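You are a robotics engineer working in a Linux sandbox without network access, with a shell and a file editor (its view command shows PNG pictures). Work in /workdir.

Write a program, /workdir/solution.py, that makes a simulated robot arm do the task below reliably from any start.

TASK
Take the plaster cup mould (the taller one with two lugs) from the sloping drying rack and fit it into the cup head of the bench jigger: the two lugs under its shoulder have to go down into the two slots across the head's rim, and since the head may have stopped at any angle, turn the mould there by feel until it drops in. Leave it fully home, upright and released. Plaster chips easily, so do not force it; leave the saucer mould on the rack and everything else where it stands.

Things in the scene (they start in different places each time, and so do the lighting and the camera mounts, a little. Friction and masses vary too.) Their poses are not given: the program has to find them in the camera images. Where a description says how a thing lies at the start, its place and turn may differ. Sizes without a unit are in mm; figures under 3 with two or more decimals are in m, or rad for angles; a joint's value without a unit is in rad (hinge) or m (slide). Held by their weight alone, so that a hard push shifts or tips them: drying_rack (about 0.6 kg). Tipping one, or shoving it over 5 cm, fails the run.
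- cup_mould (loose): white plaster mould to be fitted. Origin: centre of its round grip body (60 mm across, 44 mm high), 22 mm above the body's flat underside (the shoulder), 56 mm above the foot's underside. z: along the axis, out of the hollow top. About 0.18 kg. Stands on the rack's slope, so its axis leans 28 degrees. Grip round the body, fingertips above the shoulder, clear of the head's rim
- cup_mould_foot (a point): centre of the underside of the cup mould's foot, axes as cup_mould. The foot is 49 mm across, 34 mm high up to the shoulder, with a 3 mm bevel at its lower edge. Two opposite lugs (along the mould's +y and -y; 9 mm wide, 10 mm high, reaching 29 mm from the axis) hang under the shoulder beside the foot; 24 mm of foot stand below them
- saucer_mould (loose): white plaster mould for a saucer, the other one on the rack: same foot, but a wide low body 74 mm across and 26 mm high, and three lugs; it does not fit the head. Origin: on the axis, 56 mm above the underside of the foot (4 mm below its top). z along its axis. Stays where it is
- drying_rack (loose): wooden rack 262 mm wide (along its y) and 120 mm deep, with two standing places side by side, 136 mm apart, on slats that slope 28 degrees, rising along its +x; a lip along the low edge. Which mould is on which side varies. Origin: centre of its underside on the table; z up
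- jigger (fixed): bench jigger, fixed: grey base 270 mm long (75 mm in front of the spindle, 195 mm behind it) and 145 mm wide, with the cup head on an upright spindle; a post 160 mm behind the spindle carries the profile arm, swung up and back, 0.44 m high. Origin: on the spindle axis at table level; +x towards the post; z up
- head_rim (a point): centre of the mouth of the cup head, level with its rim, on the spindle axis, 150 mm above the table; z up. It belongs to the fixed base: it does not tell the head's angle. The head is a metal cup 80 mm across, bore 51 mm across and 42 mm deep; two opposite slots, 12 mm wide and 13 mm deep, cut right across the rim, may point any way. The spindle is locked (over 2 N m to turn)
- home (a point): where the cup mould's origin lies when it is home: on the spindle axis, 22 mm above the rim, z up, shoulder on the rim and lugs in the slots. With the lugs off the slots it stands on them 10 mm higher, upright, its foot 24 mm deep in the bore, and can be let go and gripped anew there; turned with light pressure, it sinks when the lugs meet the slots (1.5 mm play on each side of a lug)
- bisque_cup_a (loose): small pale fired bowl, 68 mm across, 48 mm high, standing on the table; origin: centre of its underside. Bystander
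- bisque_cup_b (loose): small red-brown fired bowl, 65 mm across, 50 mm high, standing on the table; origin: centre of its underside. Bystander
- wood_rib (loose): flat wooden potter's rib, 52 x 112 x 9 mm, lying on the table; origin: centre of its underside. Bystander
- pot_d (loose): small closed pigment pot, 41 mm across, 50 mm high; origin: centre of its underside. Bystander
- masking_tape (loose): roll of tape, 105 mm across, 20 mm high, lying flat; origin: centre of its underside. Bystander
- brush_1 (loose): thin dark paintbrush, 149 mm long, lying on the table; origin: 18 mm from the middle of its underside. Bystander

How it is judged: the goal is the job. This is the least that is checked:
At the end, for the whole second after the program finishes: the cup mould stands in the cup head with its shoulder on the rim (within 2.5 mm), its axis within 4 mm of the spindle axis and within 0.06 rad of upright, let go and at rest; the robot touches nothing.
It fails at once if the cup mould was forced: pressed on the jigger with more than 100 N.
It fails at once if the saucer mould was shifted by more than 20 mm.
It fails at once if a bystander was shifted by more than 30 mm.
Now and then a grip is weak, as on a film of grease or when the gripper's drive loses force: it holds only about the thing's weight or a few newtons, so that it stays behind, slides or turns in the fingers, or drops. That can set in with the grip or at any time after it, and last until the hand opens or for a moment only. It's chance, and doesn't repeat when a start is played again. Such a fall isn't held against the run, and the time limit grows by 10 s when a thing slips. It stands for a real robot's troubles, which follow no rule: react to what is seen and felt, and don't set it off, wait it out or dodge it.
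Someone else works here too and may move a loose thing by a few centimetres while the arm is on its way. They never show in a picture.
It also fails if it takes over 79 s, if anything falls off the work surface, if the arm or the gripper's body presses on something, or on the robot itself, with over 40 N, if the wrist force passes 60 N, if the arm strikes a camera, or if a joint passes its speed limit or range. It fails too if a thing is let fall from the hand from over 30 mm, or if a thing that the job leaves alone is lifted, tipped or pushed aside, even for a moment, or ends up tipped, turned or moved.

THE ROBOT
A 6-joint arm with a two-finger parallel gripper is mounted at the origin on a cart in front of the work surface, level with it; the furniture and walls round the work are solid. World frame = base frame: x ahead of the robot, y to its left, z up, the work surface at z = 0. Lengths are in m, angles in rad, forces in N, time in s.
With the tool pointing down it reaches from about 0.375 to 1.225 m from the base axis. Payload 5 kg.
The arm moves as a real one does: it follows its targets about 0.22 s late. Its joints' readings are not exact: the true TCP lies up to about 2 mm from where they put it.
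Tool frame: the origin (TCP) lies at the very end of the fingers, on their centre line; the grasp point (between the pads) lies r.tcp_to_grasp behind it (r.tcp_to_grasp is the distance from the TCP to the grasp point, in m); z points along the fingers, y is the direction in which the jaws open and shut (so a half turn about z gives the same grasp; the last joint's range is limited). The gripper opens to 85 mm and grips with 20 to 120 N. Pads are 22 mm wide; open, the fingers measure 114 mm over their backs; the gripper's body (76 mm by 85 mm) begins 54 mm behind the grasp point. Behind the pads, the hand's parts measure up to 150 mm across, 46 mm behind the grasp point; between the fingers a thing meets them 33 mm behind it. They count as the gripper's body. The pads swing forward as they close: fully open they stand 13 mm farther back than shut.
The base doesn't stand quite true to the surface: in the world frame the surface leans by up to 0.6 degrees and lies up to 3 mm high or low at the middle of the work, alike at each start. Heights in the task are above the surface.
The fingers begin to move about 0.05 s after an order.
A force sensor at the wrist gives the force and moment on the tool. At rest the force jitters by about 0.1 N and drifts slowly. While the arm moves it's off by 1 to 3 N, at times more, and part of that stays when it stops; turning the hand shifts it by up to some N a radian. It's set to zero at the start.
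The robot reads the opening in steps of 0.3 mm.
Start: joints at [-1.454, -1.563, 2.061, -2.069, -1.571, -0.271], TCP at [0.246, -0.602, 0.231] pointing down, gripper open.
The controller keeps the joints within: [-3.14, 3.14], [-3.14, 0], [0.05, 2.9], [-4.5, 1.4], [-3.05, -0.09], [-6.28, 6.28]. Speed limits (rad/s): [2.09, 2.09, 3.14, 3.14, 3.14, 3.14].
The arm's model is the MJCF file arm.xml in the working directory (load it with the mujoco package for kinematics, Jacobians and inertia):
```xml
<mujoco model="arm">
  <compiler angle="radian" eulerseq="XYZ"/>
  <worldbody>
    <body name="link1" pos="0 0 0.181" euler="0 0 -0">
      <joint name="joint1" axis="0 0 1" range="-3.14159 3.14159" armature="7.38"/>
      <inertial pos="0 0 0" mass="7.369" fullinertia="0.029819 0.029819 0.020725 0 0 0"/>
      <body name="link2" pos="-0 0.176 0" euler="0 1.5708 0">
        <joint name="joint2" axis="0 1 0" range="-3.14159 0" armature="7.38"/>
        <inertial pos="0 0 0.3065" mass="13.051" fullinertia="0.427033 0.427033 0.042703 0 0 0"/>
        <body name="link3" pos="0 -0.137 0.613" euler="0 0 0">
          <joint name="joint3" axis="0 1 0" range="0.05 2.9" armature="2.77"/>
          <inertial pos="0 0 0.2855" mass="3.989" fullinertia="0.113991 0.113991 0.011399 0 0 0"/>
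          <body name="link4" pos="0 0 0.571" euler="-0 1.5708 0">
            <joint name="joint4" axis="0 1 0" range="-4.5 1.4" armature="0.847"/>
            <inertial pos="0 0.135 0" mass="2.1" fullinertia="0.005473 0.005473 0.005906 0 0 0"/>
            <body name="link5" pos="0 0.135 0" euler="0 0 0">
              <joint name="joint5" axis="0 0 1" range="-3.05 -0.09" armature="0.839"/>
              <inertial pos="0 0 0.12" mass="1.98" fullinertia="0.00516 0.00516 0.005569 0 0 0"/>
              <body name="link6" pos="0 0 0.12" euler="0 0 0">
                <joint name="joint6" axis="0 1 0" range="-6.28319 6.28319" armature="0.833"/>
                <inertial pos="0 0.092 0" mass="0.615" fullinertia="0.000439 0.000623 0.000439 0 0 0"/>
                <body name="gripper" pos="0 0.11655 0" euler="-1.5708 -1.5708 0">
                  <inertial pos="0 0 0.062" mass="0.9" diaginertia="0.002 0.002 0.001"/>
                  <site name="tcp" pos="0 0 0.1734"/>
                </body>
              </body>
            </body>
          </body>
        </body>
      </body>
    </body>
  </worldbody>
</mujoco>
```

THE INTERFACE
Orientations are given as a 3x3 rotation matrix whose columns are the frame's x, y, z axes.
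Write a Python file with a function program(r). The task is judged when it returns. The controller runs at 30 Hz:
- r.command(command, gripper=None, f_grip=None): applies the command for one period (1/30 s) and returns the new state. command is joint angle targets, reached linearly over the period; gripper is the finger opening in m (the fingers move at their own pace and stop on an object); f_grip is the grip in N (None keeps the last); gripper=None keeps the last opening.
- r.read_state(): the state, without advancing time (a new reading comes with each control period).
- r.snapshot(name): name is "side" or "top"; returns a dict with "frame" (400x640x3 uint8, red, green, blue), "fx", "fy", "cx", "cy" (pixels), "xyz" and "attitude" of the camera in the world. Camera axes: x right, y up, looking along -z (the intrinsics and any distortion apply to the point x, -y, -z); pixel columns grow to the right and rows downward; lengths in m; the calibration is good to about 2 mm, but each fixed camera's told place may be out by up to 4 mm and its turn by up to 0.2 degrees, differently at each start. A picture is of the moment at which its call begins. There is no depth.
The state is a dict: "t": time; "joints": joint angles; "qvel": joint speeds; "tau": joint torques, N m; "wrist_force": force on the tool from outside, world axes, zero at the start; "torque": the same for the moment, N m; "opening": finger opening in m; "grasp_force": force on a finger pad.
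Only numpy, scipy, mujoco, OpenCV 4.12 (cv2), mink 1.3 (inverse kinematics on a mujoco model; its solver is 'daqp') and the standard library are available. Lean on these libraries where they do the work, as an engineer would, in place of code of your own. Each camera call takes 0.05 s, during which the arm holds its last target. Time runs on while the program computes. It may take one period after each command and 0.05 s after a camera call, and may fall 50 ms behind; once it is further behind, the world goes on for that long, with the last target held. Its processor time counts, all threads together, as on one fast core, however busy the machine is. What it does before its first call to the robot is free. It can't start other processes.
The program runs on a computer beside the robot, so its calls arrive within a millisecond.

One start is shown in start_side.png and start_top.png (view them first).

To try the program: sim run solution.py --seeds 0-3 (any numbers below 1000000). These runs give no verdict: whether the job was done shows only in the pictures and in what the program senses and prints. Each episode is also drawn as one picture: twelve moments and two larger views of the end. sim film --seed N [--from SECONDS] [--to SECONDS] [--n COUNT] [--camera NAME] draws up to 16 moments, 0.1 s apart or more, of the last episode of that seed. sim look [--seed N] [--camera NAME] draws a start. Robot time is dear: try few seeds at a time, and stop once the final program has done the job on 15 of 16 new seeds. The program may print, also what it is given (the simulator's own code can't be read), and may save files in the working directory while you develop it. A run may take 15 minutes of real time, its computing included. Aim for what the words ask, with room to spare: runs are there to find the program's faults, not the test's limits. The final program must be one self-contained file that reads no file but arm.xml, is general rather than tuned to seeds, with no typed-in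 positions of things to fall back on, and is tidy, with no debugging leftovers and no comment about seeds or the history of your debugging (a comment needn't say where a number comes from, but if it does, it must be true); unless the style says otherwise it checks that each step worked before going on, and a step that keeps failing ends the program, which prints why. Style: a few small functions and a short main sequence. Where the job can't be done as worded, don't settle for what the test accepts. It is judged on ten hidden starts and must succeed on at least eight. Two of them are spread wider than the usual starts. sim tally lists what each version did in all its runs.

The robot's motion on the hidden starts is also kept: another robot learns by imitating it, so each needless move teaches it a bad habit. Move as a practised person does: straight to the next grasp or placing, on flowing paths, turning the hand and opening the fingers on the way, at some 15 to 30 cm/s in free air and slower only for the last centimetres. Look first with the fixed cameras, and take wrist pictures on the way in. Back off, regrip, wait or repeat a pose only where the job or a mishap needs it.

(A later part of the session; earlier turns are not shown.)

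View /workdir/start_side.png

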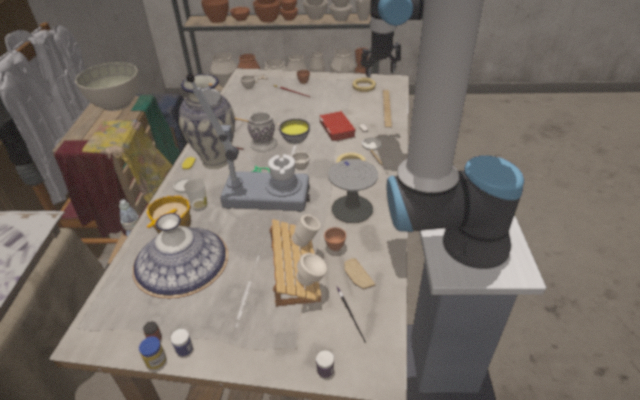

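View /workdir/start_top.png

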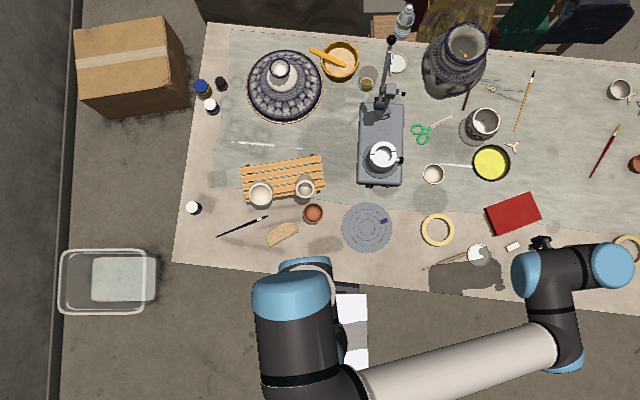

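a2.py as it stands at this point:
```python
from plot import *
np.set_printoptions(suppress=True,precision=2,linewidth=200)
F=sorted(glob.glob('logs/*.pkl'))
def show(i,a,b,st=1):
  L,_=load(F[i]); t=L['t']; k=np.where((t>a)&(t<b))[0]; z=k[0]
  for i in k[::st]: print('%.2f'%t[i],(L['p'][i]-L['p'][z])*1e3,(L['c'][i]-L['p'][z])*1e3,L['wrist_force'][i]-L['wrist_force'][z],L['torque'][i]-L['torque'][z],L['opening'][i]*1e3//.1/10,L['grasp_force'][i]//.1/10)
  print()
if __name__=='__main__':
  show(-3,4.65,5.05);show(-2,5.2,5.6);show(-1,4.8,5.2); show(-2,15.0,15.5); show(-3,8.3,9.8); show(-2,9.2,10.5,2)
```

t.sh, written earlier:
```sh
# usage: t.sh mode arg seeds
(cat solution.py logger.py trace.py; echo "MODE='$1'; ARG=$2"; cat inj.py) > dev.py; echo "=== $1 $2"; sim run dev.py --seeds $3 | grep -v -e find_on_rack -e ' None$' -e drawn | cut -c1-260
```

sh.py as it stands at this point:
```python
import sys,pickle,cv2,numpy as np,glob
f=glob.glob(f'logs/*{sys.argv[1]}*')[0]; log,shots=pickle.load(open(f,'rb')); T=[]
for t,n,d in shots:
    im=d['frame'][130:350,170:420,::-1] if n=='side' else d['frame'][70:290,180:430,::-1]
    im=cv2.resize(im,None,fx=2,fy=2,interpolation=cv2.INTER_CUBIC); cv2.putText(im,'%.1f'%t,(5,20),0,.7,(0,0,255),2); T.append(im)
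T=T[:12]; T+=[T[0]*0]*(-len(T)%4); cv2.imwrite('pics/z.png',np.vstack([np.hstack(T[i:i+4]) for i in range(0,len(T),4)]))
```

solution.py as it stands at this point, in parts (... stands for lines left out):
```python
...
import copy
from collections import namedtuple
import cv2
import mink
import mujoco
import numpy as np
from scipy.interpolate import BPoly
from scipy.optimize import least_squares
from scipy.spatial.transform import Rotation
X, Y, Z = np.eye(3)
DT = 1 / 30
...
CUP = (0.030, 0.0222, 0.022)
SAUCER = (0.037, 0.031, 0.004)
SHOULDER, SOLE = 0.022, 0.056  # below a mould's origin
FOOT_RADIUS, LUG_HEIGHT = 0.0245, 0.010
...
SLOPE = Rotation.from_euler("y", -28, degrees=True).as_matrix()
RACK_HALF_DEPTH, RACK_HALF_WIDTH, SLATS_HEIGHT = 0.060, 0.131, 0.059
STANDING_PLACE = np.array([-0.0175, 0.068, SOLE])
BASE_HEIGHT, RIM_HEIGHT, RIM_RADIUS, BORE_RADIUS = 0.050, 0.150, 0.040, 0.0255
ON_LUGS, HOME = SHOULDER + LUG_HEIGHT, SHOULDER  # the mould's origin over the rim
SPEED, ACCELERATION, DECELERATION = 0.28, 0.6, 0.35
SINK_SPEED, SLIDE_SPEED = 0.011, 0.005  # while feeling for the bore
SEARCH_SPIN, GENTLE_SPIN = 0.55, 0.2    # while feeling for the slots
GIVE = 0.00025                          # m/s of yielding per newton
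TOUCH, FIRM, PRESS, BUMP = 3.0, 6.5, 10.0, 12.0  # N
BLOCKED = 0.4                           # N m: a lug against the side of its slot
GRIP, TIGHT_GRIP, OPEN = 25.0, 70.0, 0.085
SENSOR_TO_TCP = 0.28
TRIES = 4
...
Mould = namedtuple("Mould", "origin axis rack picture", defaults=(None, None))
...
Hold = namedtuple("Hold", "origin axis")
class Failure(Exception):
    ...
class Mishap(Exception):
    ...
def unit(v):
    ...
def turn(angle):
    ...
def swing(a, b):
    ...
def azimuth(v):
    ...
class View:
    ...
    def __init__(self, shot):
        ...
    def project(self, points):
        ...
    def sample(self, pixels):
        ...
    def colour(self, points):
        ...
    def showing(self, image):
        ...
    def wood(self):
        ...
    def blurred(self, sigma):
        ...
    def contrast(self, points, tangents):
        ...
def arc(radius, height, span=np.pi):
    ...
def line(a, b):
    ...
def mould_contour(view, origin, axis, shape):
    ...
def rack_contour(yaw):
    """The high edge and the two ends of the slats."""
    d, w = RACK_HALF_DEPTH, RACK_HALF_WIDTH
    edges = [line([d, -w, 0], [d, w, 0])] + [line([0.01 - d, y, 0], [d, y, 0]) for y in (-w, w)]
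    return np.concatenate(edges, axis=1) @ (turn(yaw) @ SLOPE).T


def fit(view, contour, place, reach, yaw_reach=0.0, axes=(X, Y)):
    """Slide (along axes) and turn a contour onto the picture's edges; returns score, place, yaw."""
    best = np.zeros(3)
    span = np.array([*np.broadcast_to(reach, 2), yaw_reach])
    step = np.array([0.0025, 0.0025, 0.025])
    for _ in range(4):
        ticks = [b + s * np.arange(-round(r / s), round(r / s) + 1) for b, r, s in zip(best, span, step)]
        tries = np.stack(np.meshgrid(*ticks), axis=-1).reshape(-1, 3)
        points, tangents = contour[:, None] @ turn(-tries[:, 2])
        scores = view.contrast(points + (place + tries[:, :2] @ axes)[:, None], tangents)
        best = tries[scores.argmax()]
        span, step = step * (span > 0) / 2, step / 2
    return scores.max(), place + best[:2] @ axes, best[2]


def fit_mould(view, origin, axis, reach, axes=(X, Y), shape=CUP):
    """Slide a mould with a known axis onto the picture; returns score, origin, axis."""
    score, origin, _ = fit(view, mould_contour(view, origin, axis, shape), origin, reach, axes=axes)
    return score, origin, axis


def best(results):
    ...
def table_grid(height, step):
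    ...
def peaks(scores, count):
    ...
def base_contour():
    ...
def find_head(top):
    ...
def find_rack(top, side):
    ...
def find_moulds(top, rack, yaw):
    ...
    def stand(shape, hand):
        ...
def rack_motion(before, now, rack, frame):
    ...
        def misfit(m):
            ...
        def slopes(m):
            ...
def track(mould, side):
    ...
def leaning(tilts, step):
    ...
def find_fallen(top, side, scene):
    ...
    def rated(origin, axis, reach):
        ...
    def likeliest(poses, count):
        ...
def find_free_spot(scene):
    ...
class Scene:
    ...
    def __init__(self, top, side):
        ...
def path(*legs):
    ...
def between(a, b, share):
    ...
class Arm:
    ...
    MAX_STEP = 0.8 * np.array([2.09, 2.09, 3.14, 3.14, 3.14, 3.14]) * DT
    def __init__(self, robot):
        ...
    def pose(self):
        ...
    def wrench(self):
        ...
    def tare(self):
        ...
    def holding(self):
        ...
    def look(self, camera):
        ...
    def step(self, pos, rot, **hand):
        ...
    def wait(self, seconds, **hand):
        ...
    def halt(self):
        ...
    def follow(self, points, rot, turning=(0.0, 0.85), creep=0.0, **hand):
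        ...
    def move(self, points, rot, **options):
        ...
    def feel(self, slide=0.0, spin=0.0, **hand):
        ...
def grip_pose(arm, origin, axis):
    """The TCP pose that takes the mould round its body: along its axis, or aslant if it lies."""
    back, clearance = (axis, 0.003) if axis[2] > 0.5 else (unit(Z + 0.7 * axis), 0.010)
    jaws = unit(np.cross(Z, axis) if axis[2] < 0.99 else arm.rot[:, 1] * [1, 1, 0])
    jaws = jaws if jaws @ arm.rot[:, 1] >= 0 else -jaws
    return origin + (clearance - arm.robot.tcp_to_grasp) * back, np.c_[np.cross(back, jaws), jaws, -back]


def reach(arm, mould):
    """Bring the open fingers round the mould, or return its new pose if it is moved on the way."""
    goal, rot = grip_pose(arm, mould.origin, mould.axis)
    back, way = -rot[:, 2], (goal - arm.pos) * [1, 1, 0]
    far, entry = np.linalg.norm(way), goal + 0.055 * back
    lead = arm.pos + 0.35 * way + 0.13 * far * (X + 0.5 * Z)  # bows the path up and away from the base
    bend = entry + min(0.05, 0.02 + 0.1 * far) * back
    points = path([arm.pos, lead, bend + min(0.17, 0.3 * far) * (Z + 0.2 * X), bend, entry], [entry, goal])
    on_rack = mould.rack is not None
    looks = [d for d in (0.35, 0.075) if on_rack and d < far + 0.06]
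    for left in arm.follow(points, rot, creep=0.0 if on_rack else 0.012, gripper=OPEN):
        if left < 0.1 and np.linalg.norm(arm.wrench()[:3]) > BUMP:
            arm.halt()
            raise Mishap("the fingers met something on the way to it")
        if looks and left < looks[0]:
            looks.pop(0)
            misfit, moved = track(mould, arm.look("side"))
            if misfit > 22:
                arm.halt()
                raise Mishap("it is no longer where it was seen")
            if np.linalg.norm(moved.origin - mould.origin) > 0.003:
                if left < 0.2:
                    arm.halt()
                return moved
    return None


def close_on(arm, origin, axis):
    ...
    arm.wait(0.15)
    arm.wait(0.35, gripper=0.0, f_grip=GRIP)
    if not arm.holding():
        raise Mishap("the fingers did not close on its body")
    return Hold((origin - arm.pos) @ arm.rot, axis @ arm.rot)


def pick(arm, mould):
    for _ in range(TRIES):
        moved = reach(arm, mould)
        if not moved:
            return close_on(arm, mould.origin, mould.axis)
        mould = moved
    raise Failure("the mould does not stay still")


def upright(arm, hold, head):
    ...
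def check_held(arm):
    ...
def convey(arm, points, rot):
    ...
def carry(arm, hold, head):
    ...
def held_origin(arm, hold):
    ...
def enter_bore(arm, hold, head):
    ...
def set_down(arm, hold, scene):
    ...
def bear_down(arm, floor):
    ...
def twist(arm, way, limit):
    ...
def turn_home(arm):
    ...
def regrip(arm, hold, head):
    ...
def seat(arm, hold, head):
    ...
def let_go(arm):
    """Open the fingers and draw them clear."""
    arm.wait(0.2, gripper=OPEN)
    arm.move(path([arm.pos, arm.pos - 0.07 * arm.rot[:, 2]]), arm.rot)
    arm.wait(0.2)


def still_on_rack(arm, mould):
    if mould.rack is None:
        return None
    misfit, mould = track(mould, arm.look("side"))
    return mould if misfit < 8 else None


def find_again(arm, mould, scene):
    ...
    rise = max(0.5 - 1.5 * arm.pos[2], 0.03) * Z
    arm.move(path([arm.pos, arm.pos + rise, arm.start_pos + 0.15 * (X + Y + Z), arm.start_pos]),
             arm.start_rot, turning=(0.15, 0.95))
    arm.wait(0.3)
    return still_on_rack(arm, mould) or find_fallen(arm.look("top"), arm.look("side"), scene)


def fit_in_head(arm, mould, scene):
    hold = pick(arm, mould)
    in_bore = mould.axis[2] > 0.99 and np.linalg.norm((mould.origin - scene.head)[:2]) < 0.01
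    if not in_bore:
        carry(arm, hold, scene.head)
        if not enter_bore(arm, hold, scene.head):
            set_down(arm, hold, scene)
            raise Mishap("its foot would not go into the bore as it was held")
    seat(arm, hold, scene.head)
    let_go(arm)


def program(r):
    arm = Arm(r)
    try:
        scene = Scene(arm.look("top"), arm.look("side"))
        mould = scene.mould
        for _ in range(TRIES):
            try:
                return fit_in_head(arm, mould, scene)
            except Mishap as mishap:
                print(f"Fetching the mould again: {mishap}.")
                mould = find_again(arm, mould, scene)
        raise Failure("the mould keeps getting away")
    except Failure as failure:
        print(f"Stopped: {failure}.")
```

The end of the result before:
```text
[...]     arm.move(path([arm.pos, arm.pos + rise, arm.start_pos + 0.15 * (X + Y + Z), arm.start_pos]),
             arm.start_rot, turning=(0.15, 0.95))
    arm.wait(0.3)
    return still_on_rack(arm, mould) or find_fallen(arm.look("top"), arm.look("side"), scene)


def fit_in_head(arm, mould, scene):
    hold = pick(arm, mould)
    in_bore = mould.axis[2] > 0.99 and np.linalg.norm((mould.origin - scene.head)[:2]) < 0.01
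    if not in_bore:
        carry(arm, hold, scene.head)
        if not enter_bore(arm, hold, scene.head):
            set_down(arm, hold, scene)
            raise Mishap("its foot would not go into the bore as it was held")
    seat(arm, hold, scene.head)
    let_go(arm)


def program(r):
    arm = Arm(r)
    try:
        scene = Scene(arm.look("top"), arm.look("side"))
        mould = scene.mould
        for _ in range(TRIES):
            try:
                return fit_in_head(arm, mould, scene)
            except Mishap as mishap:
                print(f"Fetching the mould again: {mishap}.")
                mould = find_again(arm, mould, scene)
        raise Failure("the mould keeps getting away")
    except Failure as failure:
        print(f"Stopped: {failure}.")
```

```bash
cd /workdir; python - <<'E'
s=open('solution.py').read()
def rep(a,b):
    global s
    assert a in s,a; s=s.replace(a,b)
i=s.index('def fit(view'); j=s.index('def fit_mould'); s=s[:i]+s[i:j].replace('best','pose')+s[j:]
rep("def reach(arm","def approach(arm"); rep("moved = reach(arm","moved = approach(arm")
rep("if axis[2] > 0.5 else","if axis[2] > 0.7 else")
rep("def pick(arm, mould):\n",'def pick(arm, mould):\n    """Grip the mould, following it if someone moves it; returns the Hold."""\n')
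rep("def still_on_rack(arm, mould):\n",'def still_on_rack(arm, mould):\n    """The mould\'s pose if the side camera still finds it standing on the rack, else None."""\n')
rep('''                return fit_in_head(arm, mould, scene)
''','''                fit_in_head(arm, mould, scene)
                print("The mould is home.")
                return
''')
open('solution.py','w').write(s)
E
python -m pyflakes solution.py 2>&1 | head -5; wc solution.py; sim run solution.py --seeds 1000-1007
```

```text
  733  4198 32059 solution.py
seed 1000: ran (17.13 s, 0.2 s of it while the program computed)
  peaks (forces smoothed over 0.04 s; joint_speed as a share of its limit): {'wrist_N': 14.46, 'joint_speed': 0.37}
  printed:
    The mould is home.
seed 1001: ran (21.67 s, 0.2 s of it while the program computed)
  peaks (forces smoothed over 0.04 s; joint_speed as a share of its limit): {'wrist_N': 27.56, 'joint_speed': 0.52}
  printed:
    The mould is home.
seed 1002: ran (21.55 s, 0.22 s of it while the program computed)
  peaks (forces smoothed over 0.04 s; joint_speed as a share of its limit): {'wrist_N': 22.69, 'joint_speed': 0.4}
  printed:
    The mould is home.
seed 1003: ran (19.56 s, 0.23 s of it while the program computed)
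  peaks (forces smoothed over 0.04 s; joint_speed as a share of its limit): {'wrist_N': 12.45, 'joint_speed': 0.37}
  printed:
    The mould is home.
seed 1004: ran (42.09 s, 1.96 s of it while the program computed)
  peaks (forces smoothed over 0.04 s; joint_speed as a share of its limit): {'wrist_N': 29.61, 'joint_speed': 0.42}
  printed:
    Fetching the mould again: its foot would not go into the bore as it was held.
    The mould is home.
seed 1005: ran (18.44 s, 0.21 s of it while the program computed)
  peaks (forces smoothed over 0.04 s; joint_speed as a share of its limit): {'wrist_N': 11.49, 'joint_speed': 0.44}
  printed:
    The mould is home.
seed 1006: ran (17.77 s, 0.17 s of it while the program computed)
  peaks (forces smoothed over 0.04 s; joint_speed as a share of its limit): {'wrist_N': 14.45, 'joint_speed': 0.5}
  printed:
    The mould is home.
seed 1007: ran (18.9 s, 0.2 s of it while the program computed)
  peaks (forces smoothed over 0.04 s; joint_speed as a share of its limit): {'wrist_N': 14.08, 'joint_speed': 0.45}
  printed:
    The mould is home.
seed 1000 drawn, picture: /workdir/pics/film_116_1000.png
seed 1001 drawn, picture: /workdir/pics/film_116_1001.png
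seed 1002 drawn, picture: /workdir/pics/film_116_1002.png
seed 1003 drawn, picture: /workdir/pics/film_116_1003.png
seed 1004 drawn, picture: /workdir/pics/film_116_1004.png
seed 1005 drawn, picture: /workdir/pics/film_116_1005.png
seed 1006 drawn, picture: /workdir/pics/film_116_1006.png
seed 1007 drawn, picture: /workdir/pics/film_116_1007.png
8 run
```

```bash
cd /workdir; cat > ends.py <<'E'
import sys,glob,cv2,numpy as np
T=[]
for f in sorted(glob.glob(sys.argv[1])):
    im=cv2.resize(cv2.imread(f)[770:900,770:910],None,fx=3.4,fy=3.4,interpolation=cv2.INTER_CUBIC); cv2.putText(im,f[-8:-4],(5,20),0,.7,(0,0,255),2); T.append(im)
T+=[T[0]*0]*(-len(T)%4); cv2.imwrite('pics/z.png',np.vstack([np.hstack(T[i:i+4]) for i in range(0,len(T),4)]))
E
python ends.py 'pics/film_116_*'; sh t.sh none 0 1004 | grep -v track; python plot.py -1 4 22
```

View /workdir/pics/z.png

View /workdir/pics/film_116_1004.png

```text
=== none 0
seed 1004: ran (22.05 s, 0.18 s of it while the program computed)
  peaks (forces smoothed over 0.04 s; joint_speed as a share of its limit): {'wrist_N': 13.93, 'joint_speed': 0.42}
  printed:
    15.05 TIGHT
    15.08 enter_bore True [ 565.8 -227.7  166.7] [-0.63  2.44 12.43 -0.04]
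    17.88 twist (1.1453333333333324, np.False_) [ 565.8 -228.3  166.1] [ 0.08 -0.7   0.15 -0.09]
    19.45 twist (0.08533333333333334, np.True_) [ 565.6 -229.   157. ] [-1.2  -6.86  5.73  0.67]
    19.55 turn_home True [ 565.6 -229.   157. ] [-1.85 -4.3   8.17  0.82]
    The mould is home.
    /workdir/logs/1799223704922038488.pkl
1 run
```

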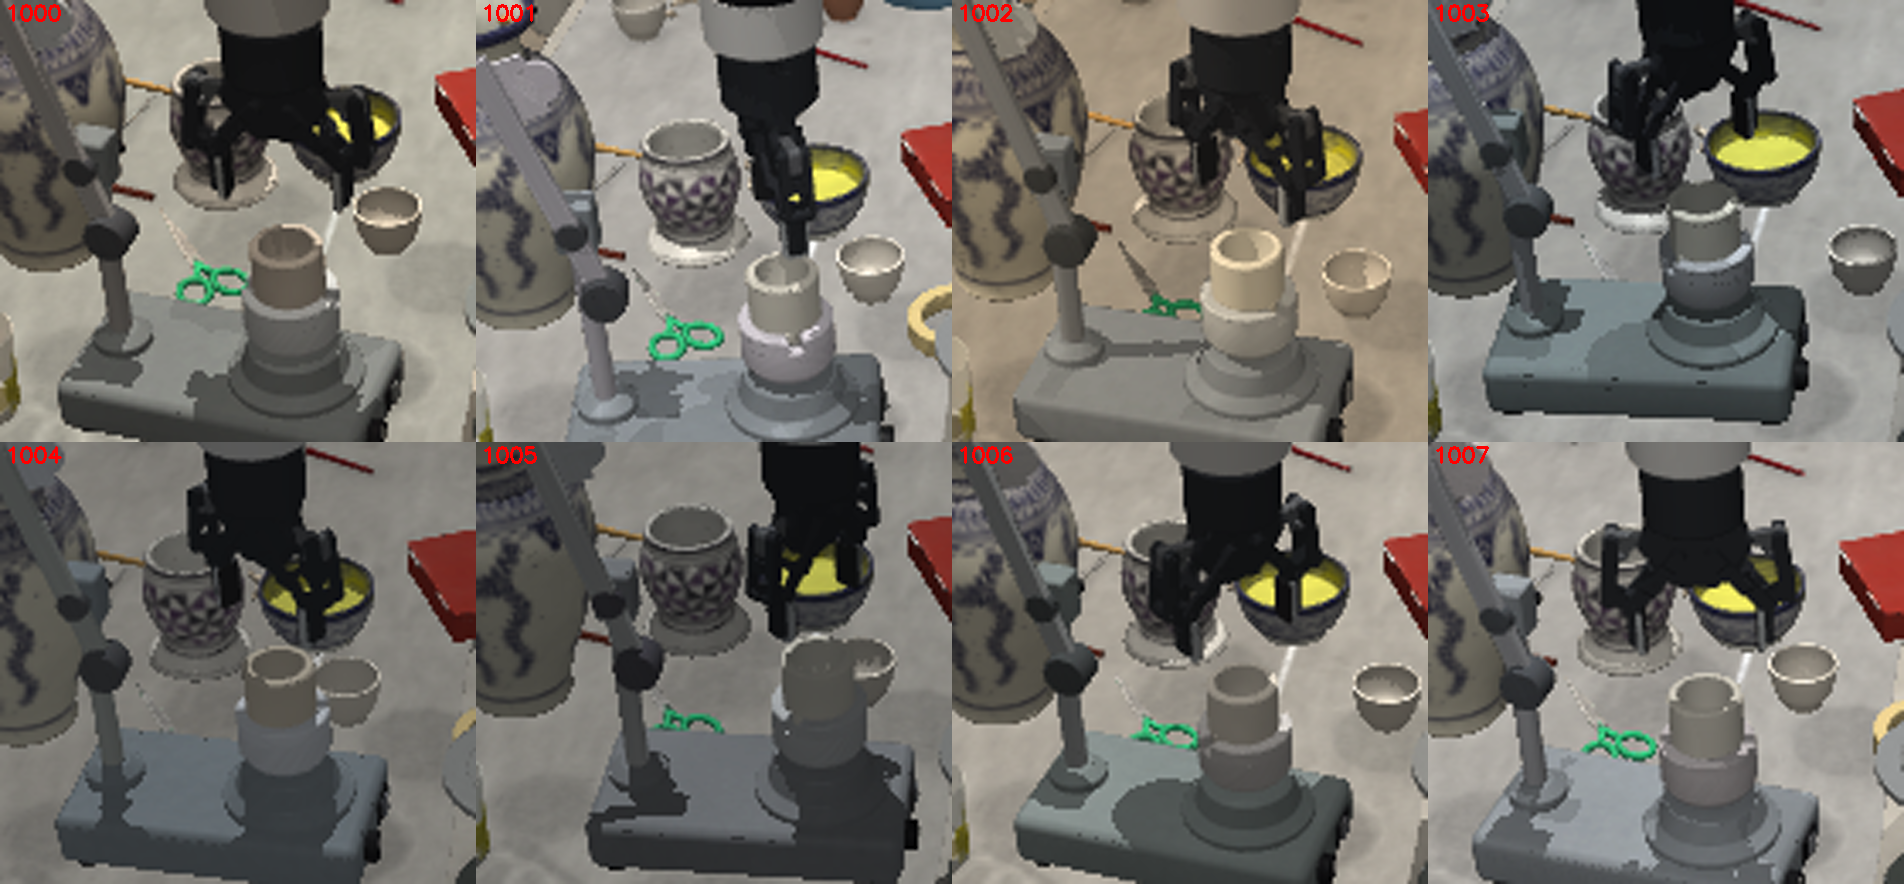

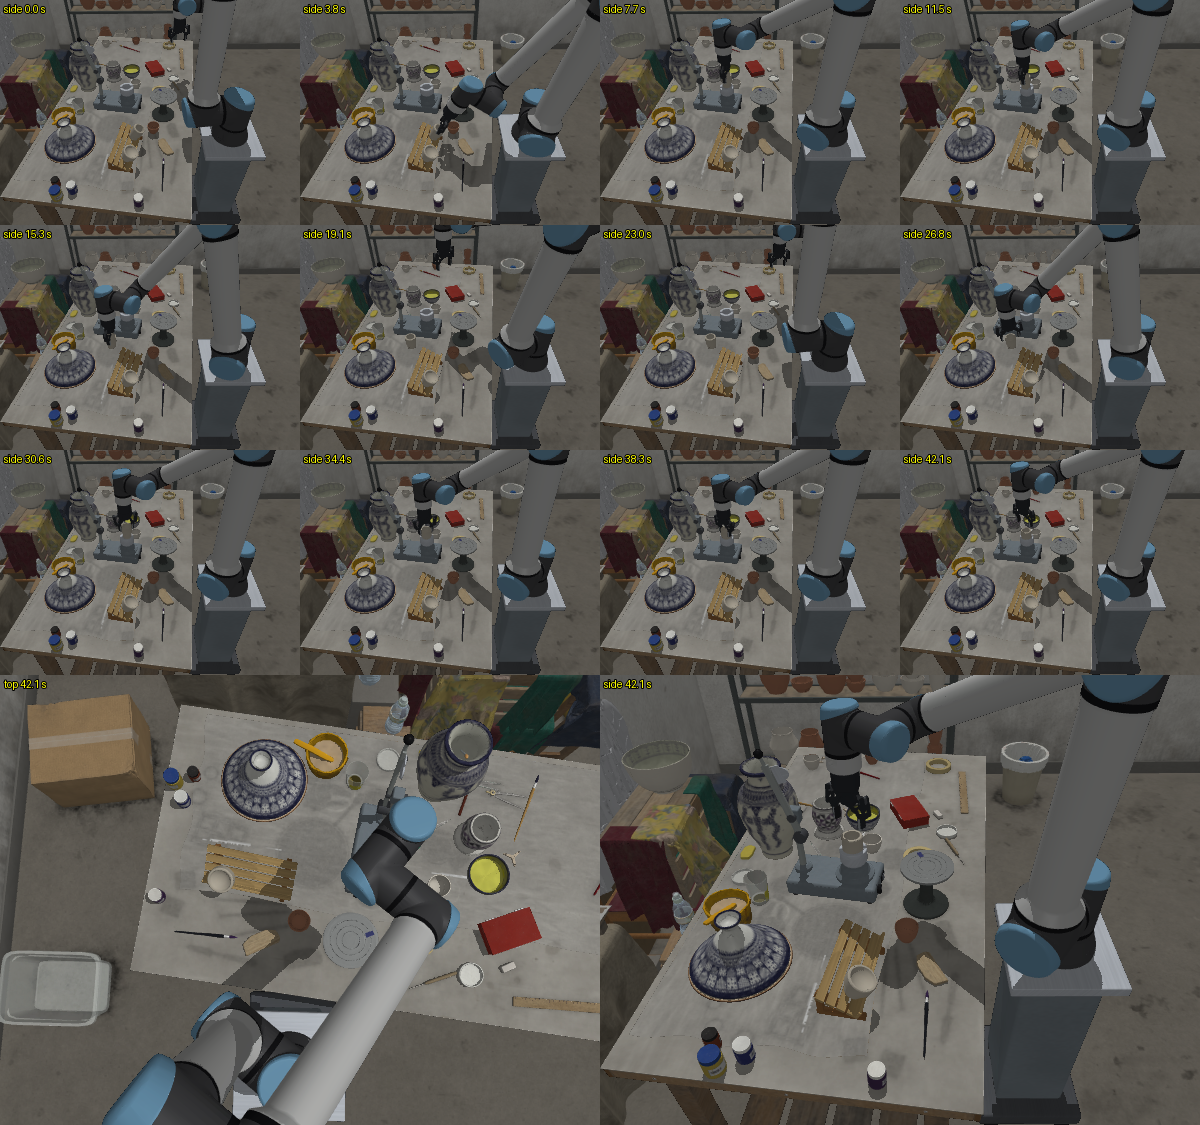

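```bash
cd /workdir; python plot.py -1 7.3 15.5; cat > a5.py <<'E'
from a2 import *
import solution as S
L,sh=load(F[-1]); t=L['t']; sc=S.Scene(S.View(sh[0][2]),S.View(sh[1][2])); print(sc.head*1e3,sc.top_error*1e3,sc.side_error*1e3)
k=(t>7.2)&(t<7.7); f0,t0=L['wrist_force'][k].mean(0),L['torque'][k].mean(0)
for i in np.where((t>7.5)&(t<14))[0][::5]:
    f=L['wrist_force'][i-2:i+3].mean(0)-f0; m=L['torque'][i-2:i+3].mean(0)-t0; mm=m-np.cross([0,0,-.32],f)
    print('%.2f'%t[i],(L['p'][i,:3]-sc.head)*1e3,f,m,np.array([-mm[1],mm[0]])/max(f[2],2)*1e3)
E
python a5.py
```

View /workdir/pics/plot.png

```text
[ 563.56 -234.28  150.  ] [-1.56  1.22  0.  ] [ 1.56 -2.84  0.  ]
7.52 [-0.09  0.08 41.43] [ 0.17 -0.5  -1.67] [-0.11 -0.12  0.01] [33.43 22.9 ]
7.68 [ 0.3  -0.15 40.52] [-1.16  1.92  8.07] [ 0.45  0.53 -0.04] [-20.15 -20.11]
7.85 [ 0.42  0.02 40.6 ] [-1.63 -0.93  4.55] [-0.36  0.58 -0.01] [-12.78 -15.04]
8.02 [ 0.82  0.51 40.61] [-0.7  -1.7   2.93] [-0.6   0.26  0.01] [-12.13 -17.79]
8.18 [ 1.28  1.09 40.52] [-0.62 -1.66  2.9 ] [-0.62  0.25  0.  ] [-17.89 -31.56]
8.35 [ 1.75  1.71 40.29] [-0.06 -0.52 -0.82] [-0.32  0.01  0.01] [  5.19 -74.56]
8.52 [ 1.89  2.54 39.42] [ 0.59 -0.62 -2.82] [-0.14 -0.11  0.01] [-39.12  27.79]
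8.68 [ 2.    2.77 38.09] [ 0.66 -0.85 -2.66] [-0.15 -0.11  0.01] [-50.77  59.27]
8.85 [ 2.2   2.75 36.6 ] [-0.52  0.59  4.57] [ 0.23  0.22 -0.02] [-10.62   9.  ]
9.02 [ 2.5   2.58 36.58] [-2.04  0.03  6.  ] [ 0.04  0.74 -0.05] [-15.39   5.23]
9.18 [ 2.91  2.66 36.62] [-1.53 -1.43  3.77] [-0.42  0.56 -0.02] [-17.85   9.42]
9.35 [ 3.59  2.77 36.58] [-1.85 -1.3   4.31] [-0.4   0.58 -0.04] [1.97 2.54]
9.52 [ 4.3   2.92 36.53] [-2.1  -1.72  4.99] [-0.54  0.59 -0.04] [16.63  2.94]
9.68 [ 4.56  3.18 36.47] [-0.94 -2.12  4.51] [-0.72  0.22 -0.01] [ 18.26 -10.33]
9.85 [ 4.46  3.71 36.42] [ 0.46 -2.36  3.92] [-0.75 -0.15  0.01] [1.57 2.64]
10.02 [ 4.38  4.34 36.3 ] [-0.01 -2.37  4.65] [-0.82 -0.03 -0.  ] [  7.35 -12.76]
10.18 [ 4.68  4.84 36.2 ] [-0.66 -2.62  5.32] [-0.87  0.13 -0.03] [14.35 -6.84]
10.35 [ 4.77  5.51 36.08] [ 0.46 -2.29  4.53] [-0.82 -0.18 -0.01] [  6.54 -18.77]
10.52 [ 4.78  6.21 35.99] [ 0.34 -2.81  5.41] [-0.91 -0.13 -0.02] [ 3.93 -2.26]
10.68 [ 4.93  6.84 35.99] [-0.2  -2.95  6.39] [-0.94  0.01 -0.01] [7.77 0.8 ]
10.85 [ 5.14  7.46 36.  ] [-0.63 -3.21  7.84] [-0.9   0.18  0.  ] [ 2.81 16.42]
11.02 [ 5.41  7.56 36.02] [-2.89 -1.39 10.74] [-0.3   0.9   0.04] [ 2.06 13.38]
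11.18 [ 5.6   7.24 36.01] [-3.04  2.07 11.78] [0.79 0.91 0.05] [ 5.72 11.17]
11.35 [ 5.72  6.71 36.02] [-0.25  2.32  8.34] [ 0.78 -0.01  0.04] [11.16  4.02]
11.52 [ 5.37  6.37 36.02] [2.2  0.97 4.93] [ 0.26 -0.71  0.03] [ 2.11 -9.59]
11.68 [ 5.03  6.53 36.02] [ 2.01 -1.8   4.28] [-0.53 -0.6  -0.  ] [-9.49 10.7 ]
11.85 [ 5.25  6.77 36.01] [-1.17 -2.4   7.19] [-0.72  0.33  0.  ] [6.61 6.66]
12.02 [ 5.79  6.88 36.02] [-2.98 -0.94  9.64] [-0.31  0.85  0.01] [10.34 -1.37]
12.18 [ 5.71  6.96 36.04] [-0.84 -2.75  6.68] [-0.82  0.18  0.  ] [12.84  9.18]
12.35 [ 5.25  7.24 36.02] [ 2.13 -1.89  4.89] [-0.44 -0.69 -0.01] [ 0.83 34.5 ]
12.52 [ 5.14  7.13 35.98] [1.67 1.73 7.25] [ 0.67 -0.65  0.01] [16.2  16.51]
12.68 [ 5.11  6.62 35.93] [0.54 2.81 8.31] [ 0.91 -0.39  0.05] [26.35  0.87]
12.85 [ 4.7   6.29 35.93] [2.11 0.26 5.47] [ 0.11 -0.87  0.02] [35.2   5.82]
13.02 [ 3.99  6.32 35.86] [ 1.9  -0.69  4.54] [-0.24 -0.85 -0.  ] [54.45 -5.21]
13.18 [ 3.17  6.56 35.67] [ 0.56 -1.17 -0.02] [-0.28 -0.34  0.  ] [81.1  46.89]
13.35 [ 2.11  6.94 34.7 ] [ 0.38 -1.92 -2.36] [-0.5  -0.17  0.01] [26.51 54.57]
13.52 [ 1.91  6.91 33.43] [ 0.85 -1.97 -2.28] [-0.58 -0.24  0.02] [-15.2   25.67]
13.68 [ 1.86  6.87 31.74] [ 0.82 -1.73 -2.28] [-0.57 -0.24  0.02] [-9.49 -6.53]
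13.85 [ 1.86  6.84 29.93] [ 0.71 -1.5  -2.09] [-0.51 -0.24  0.02] [  5.35 -17.7 ]
```

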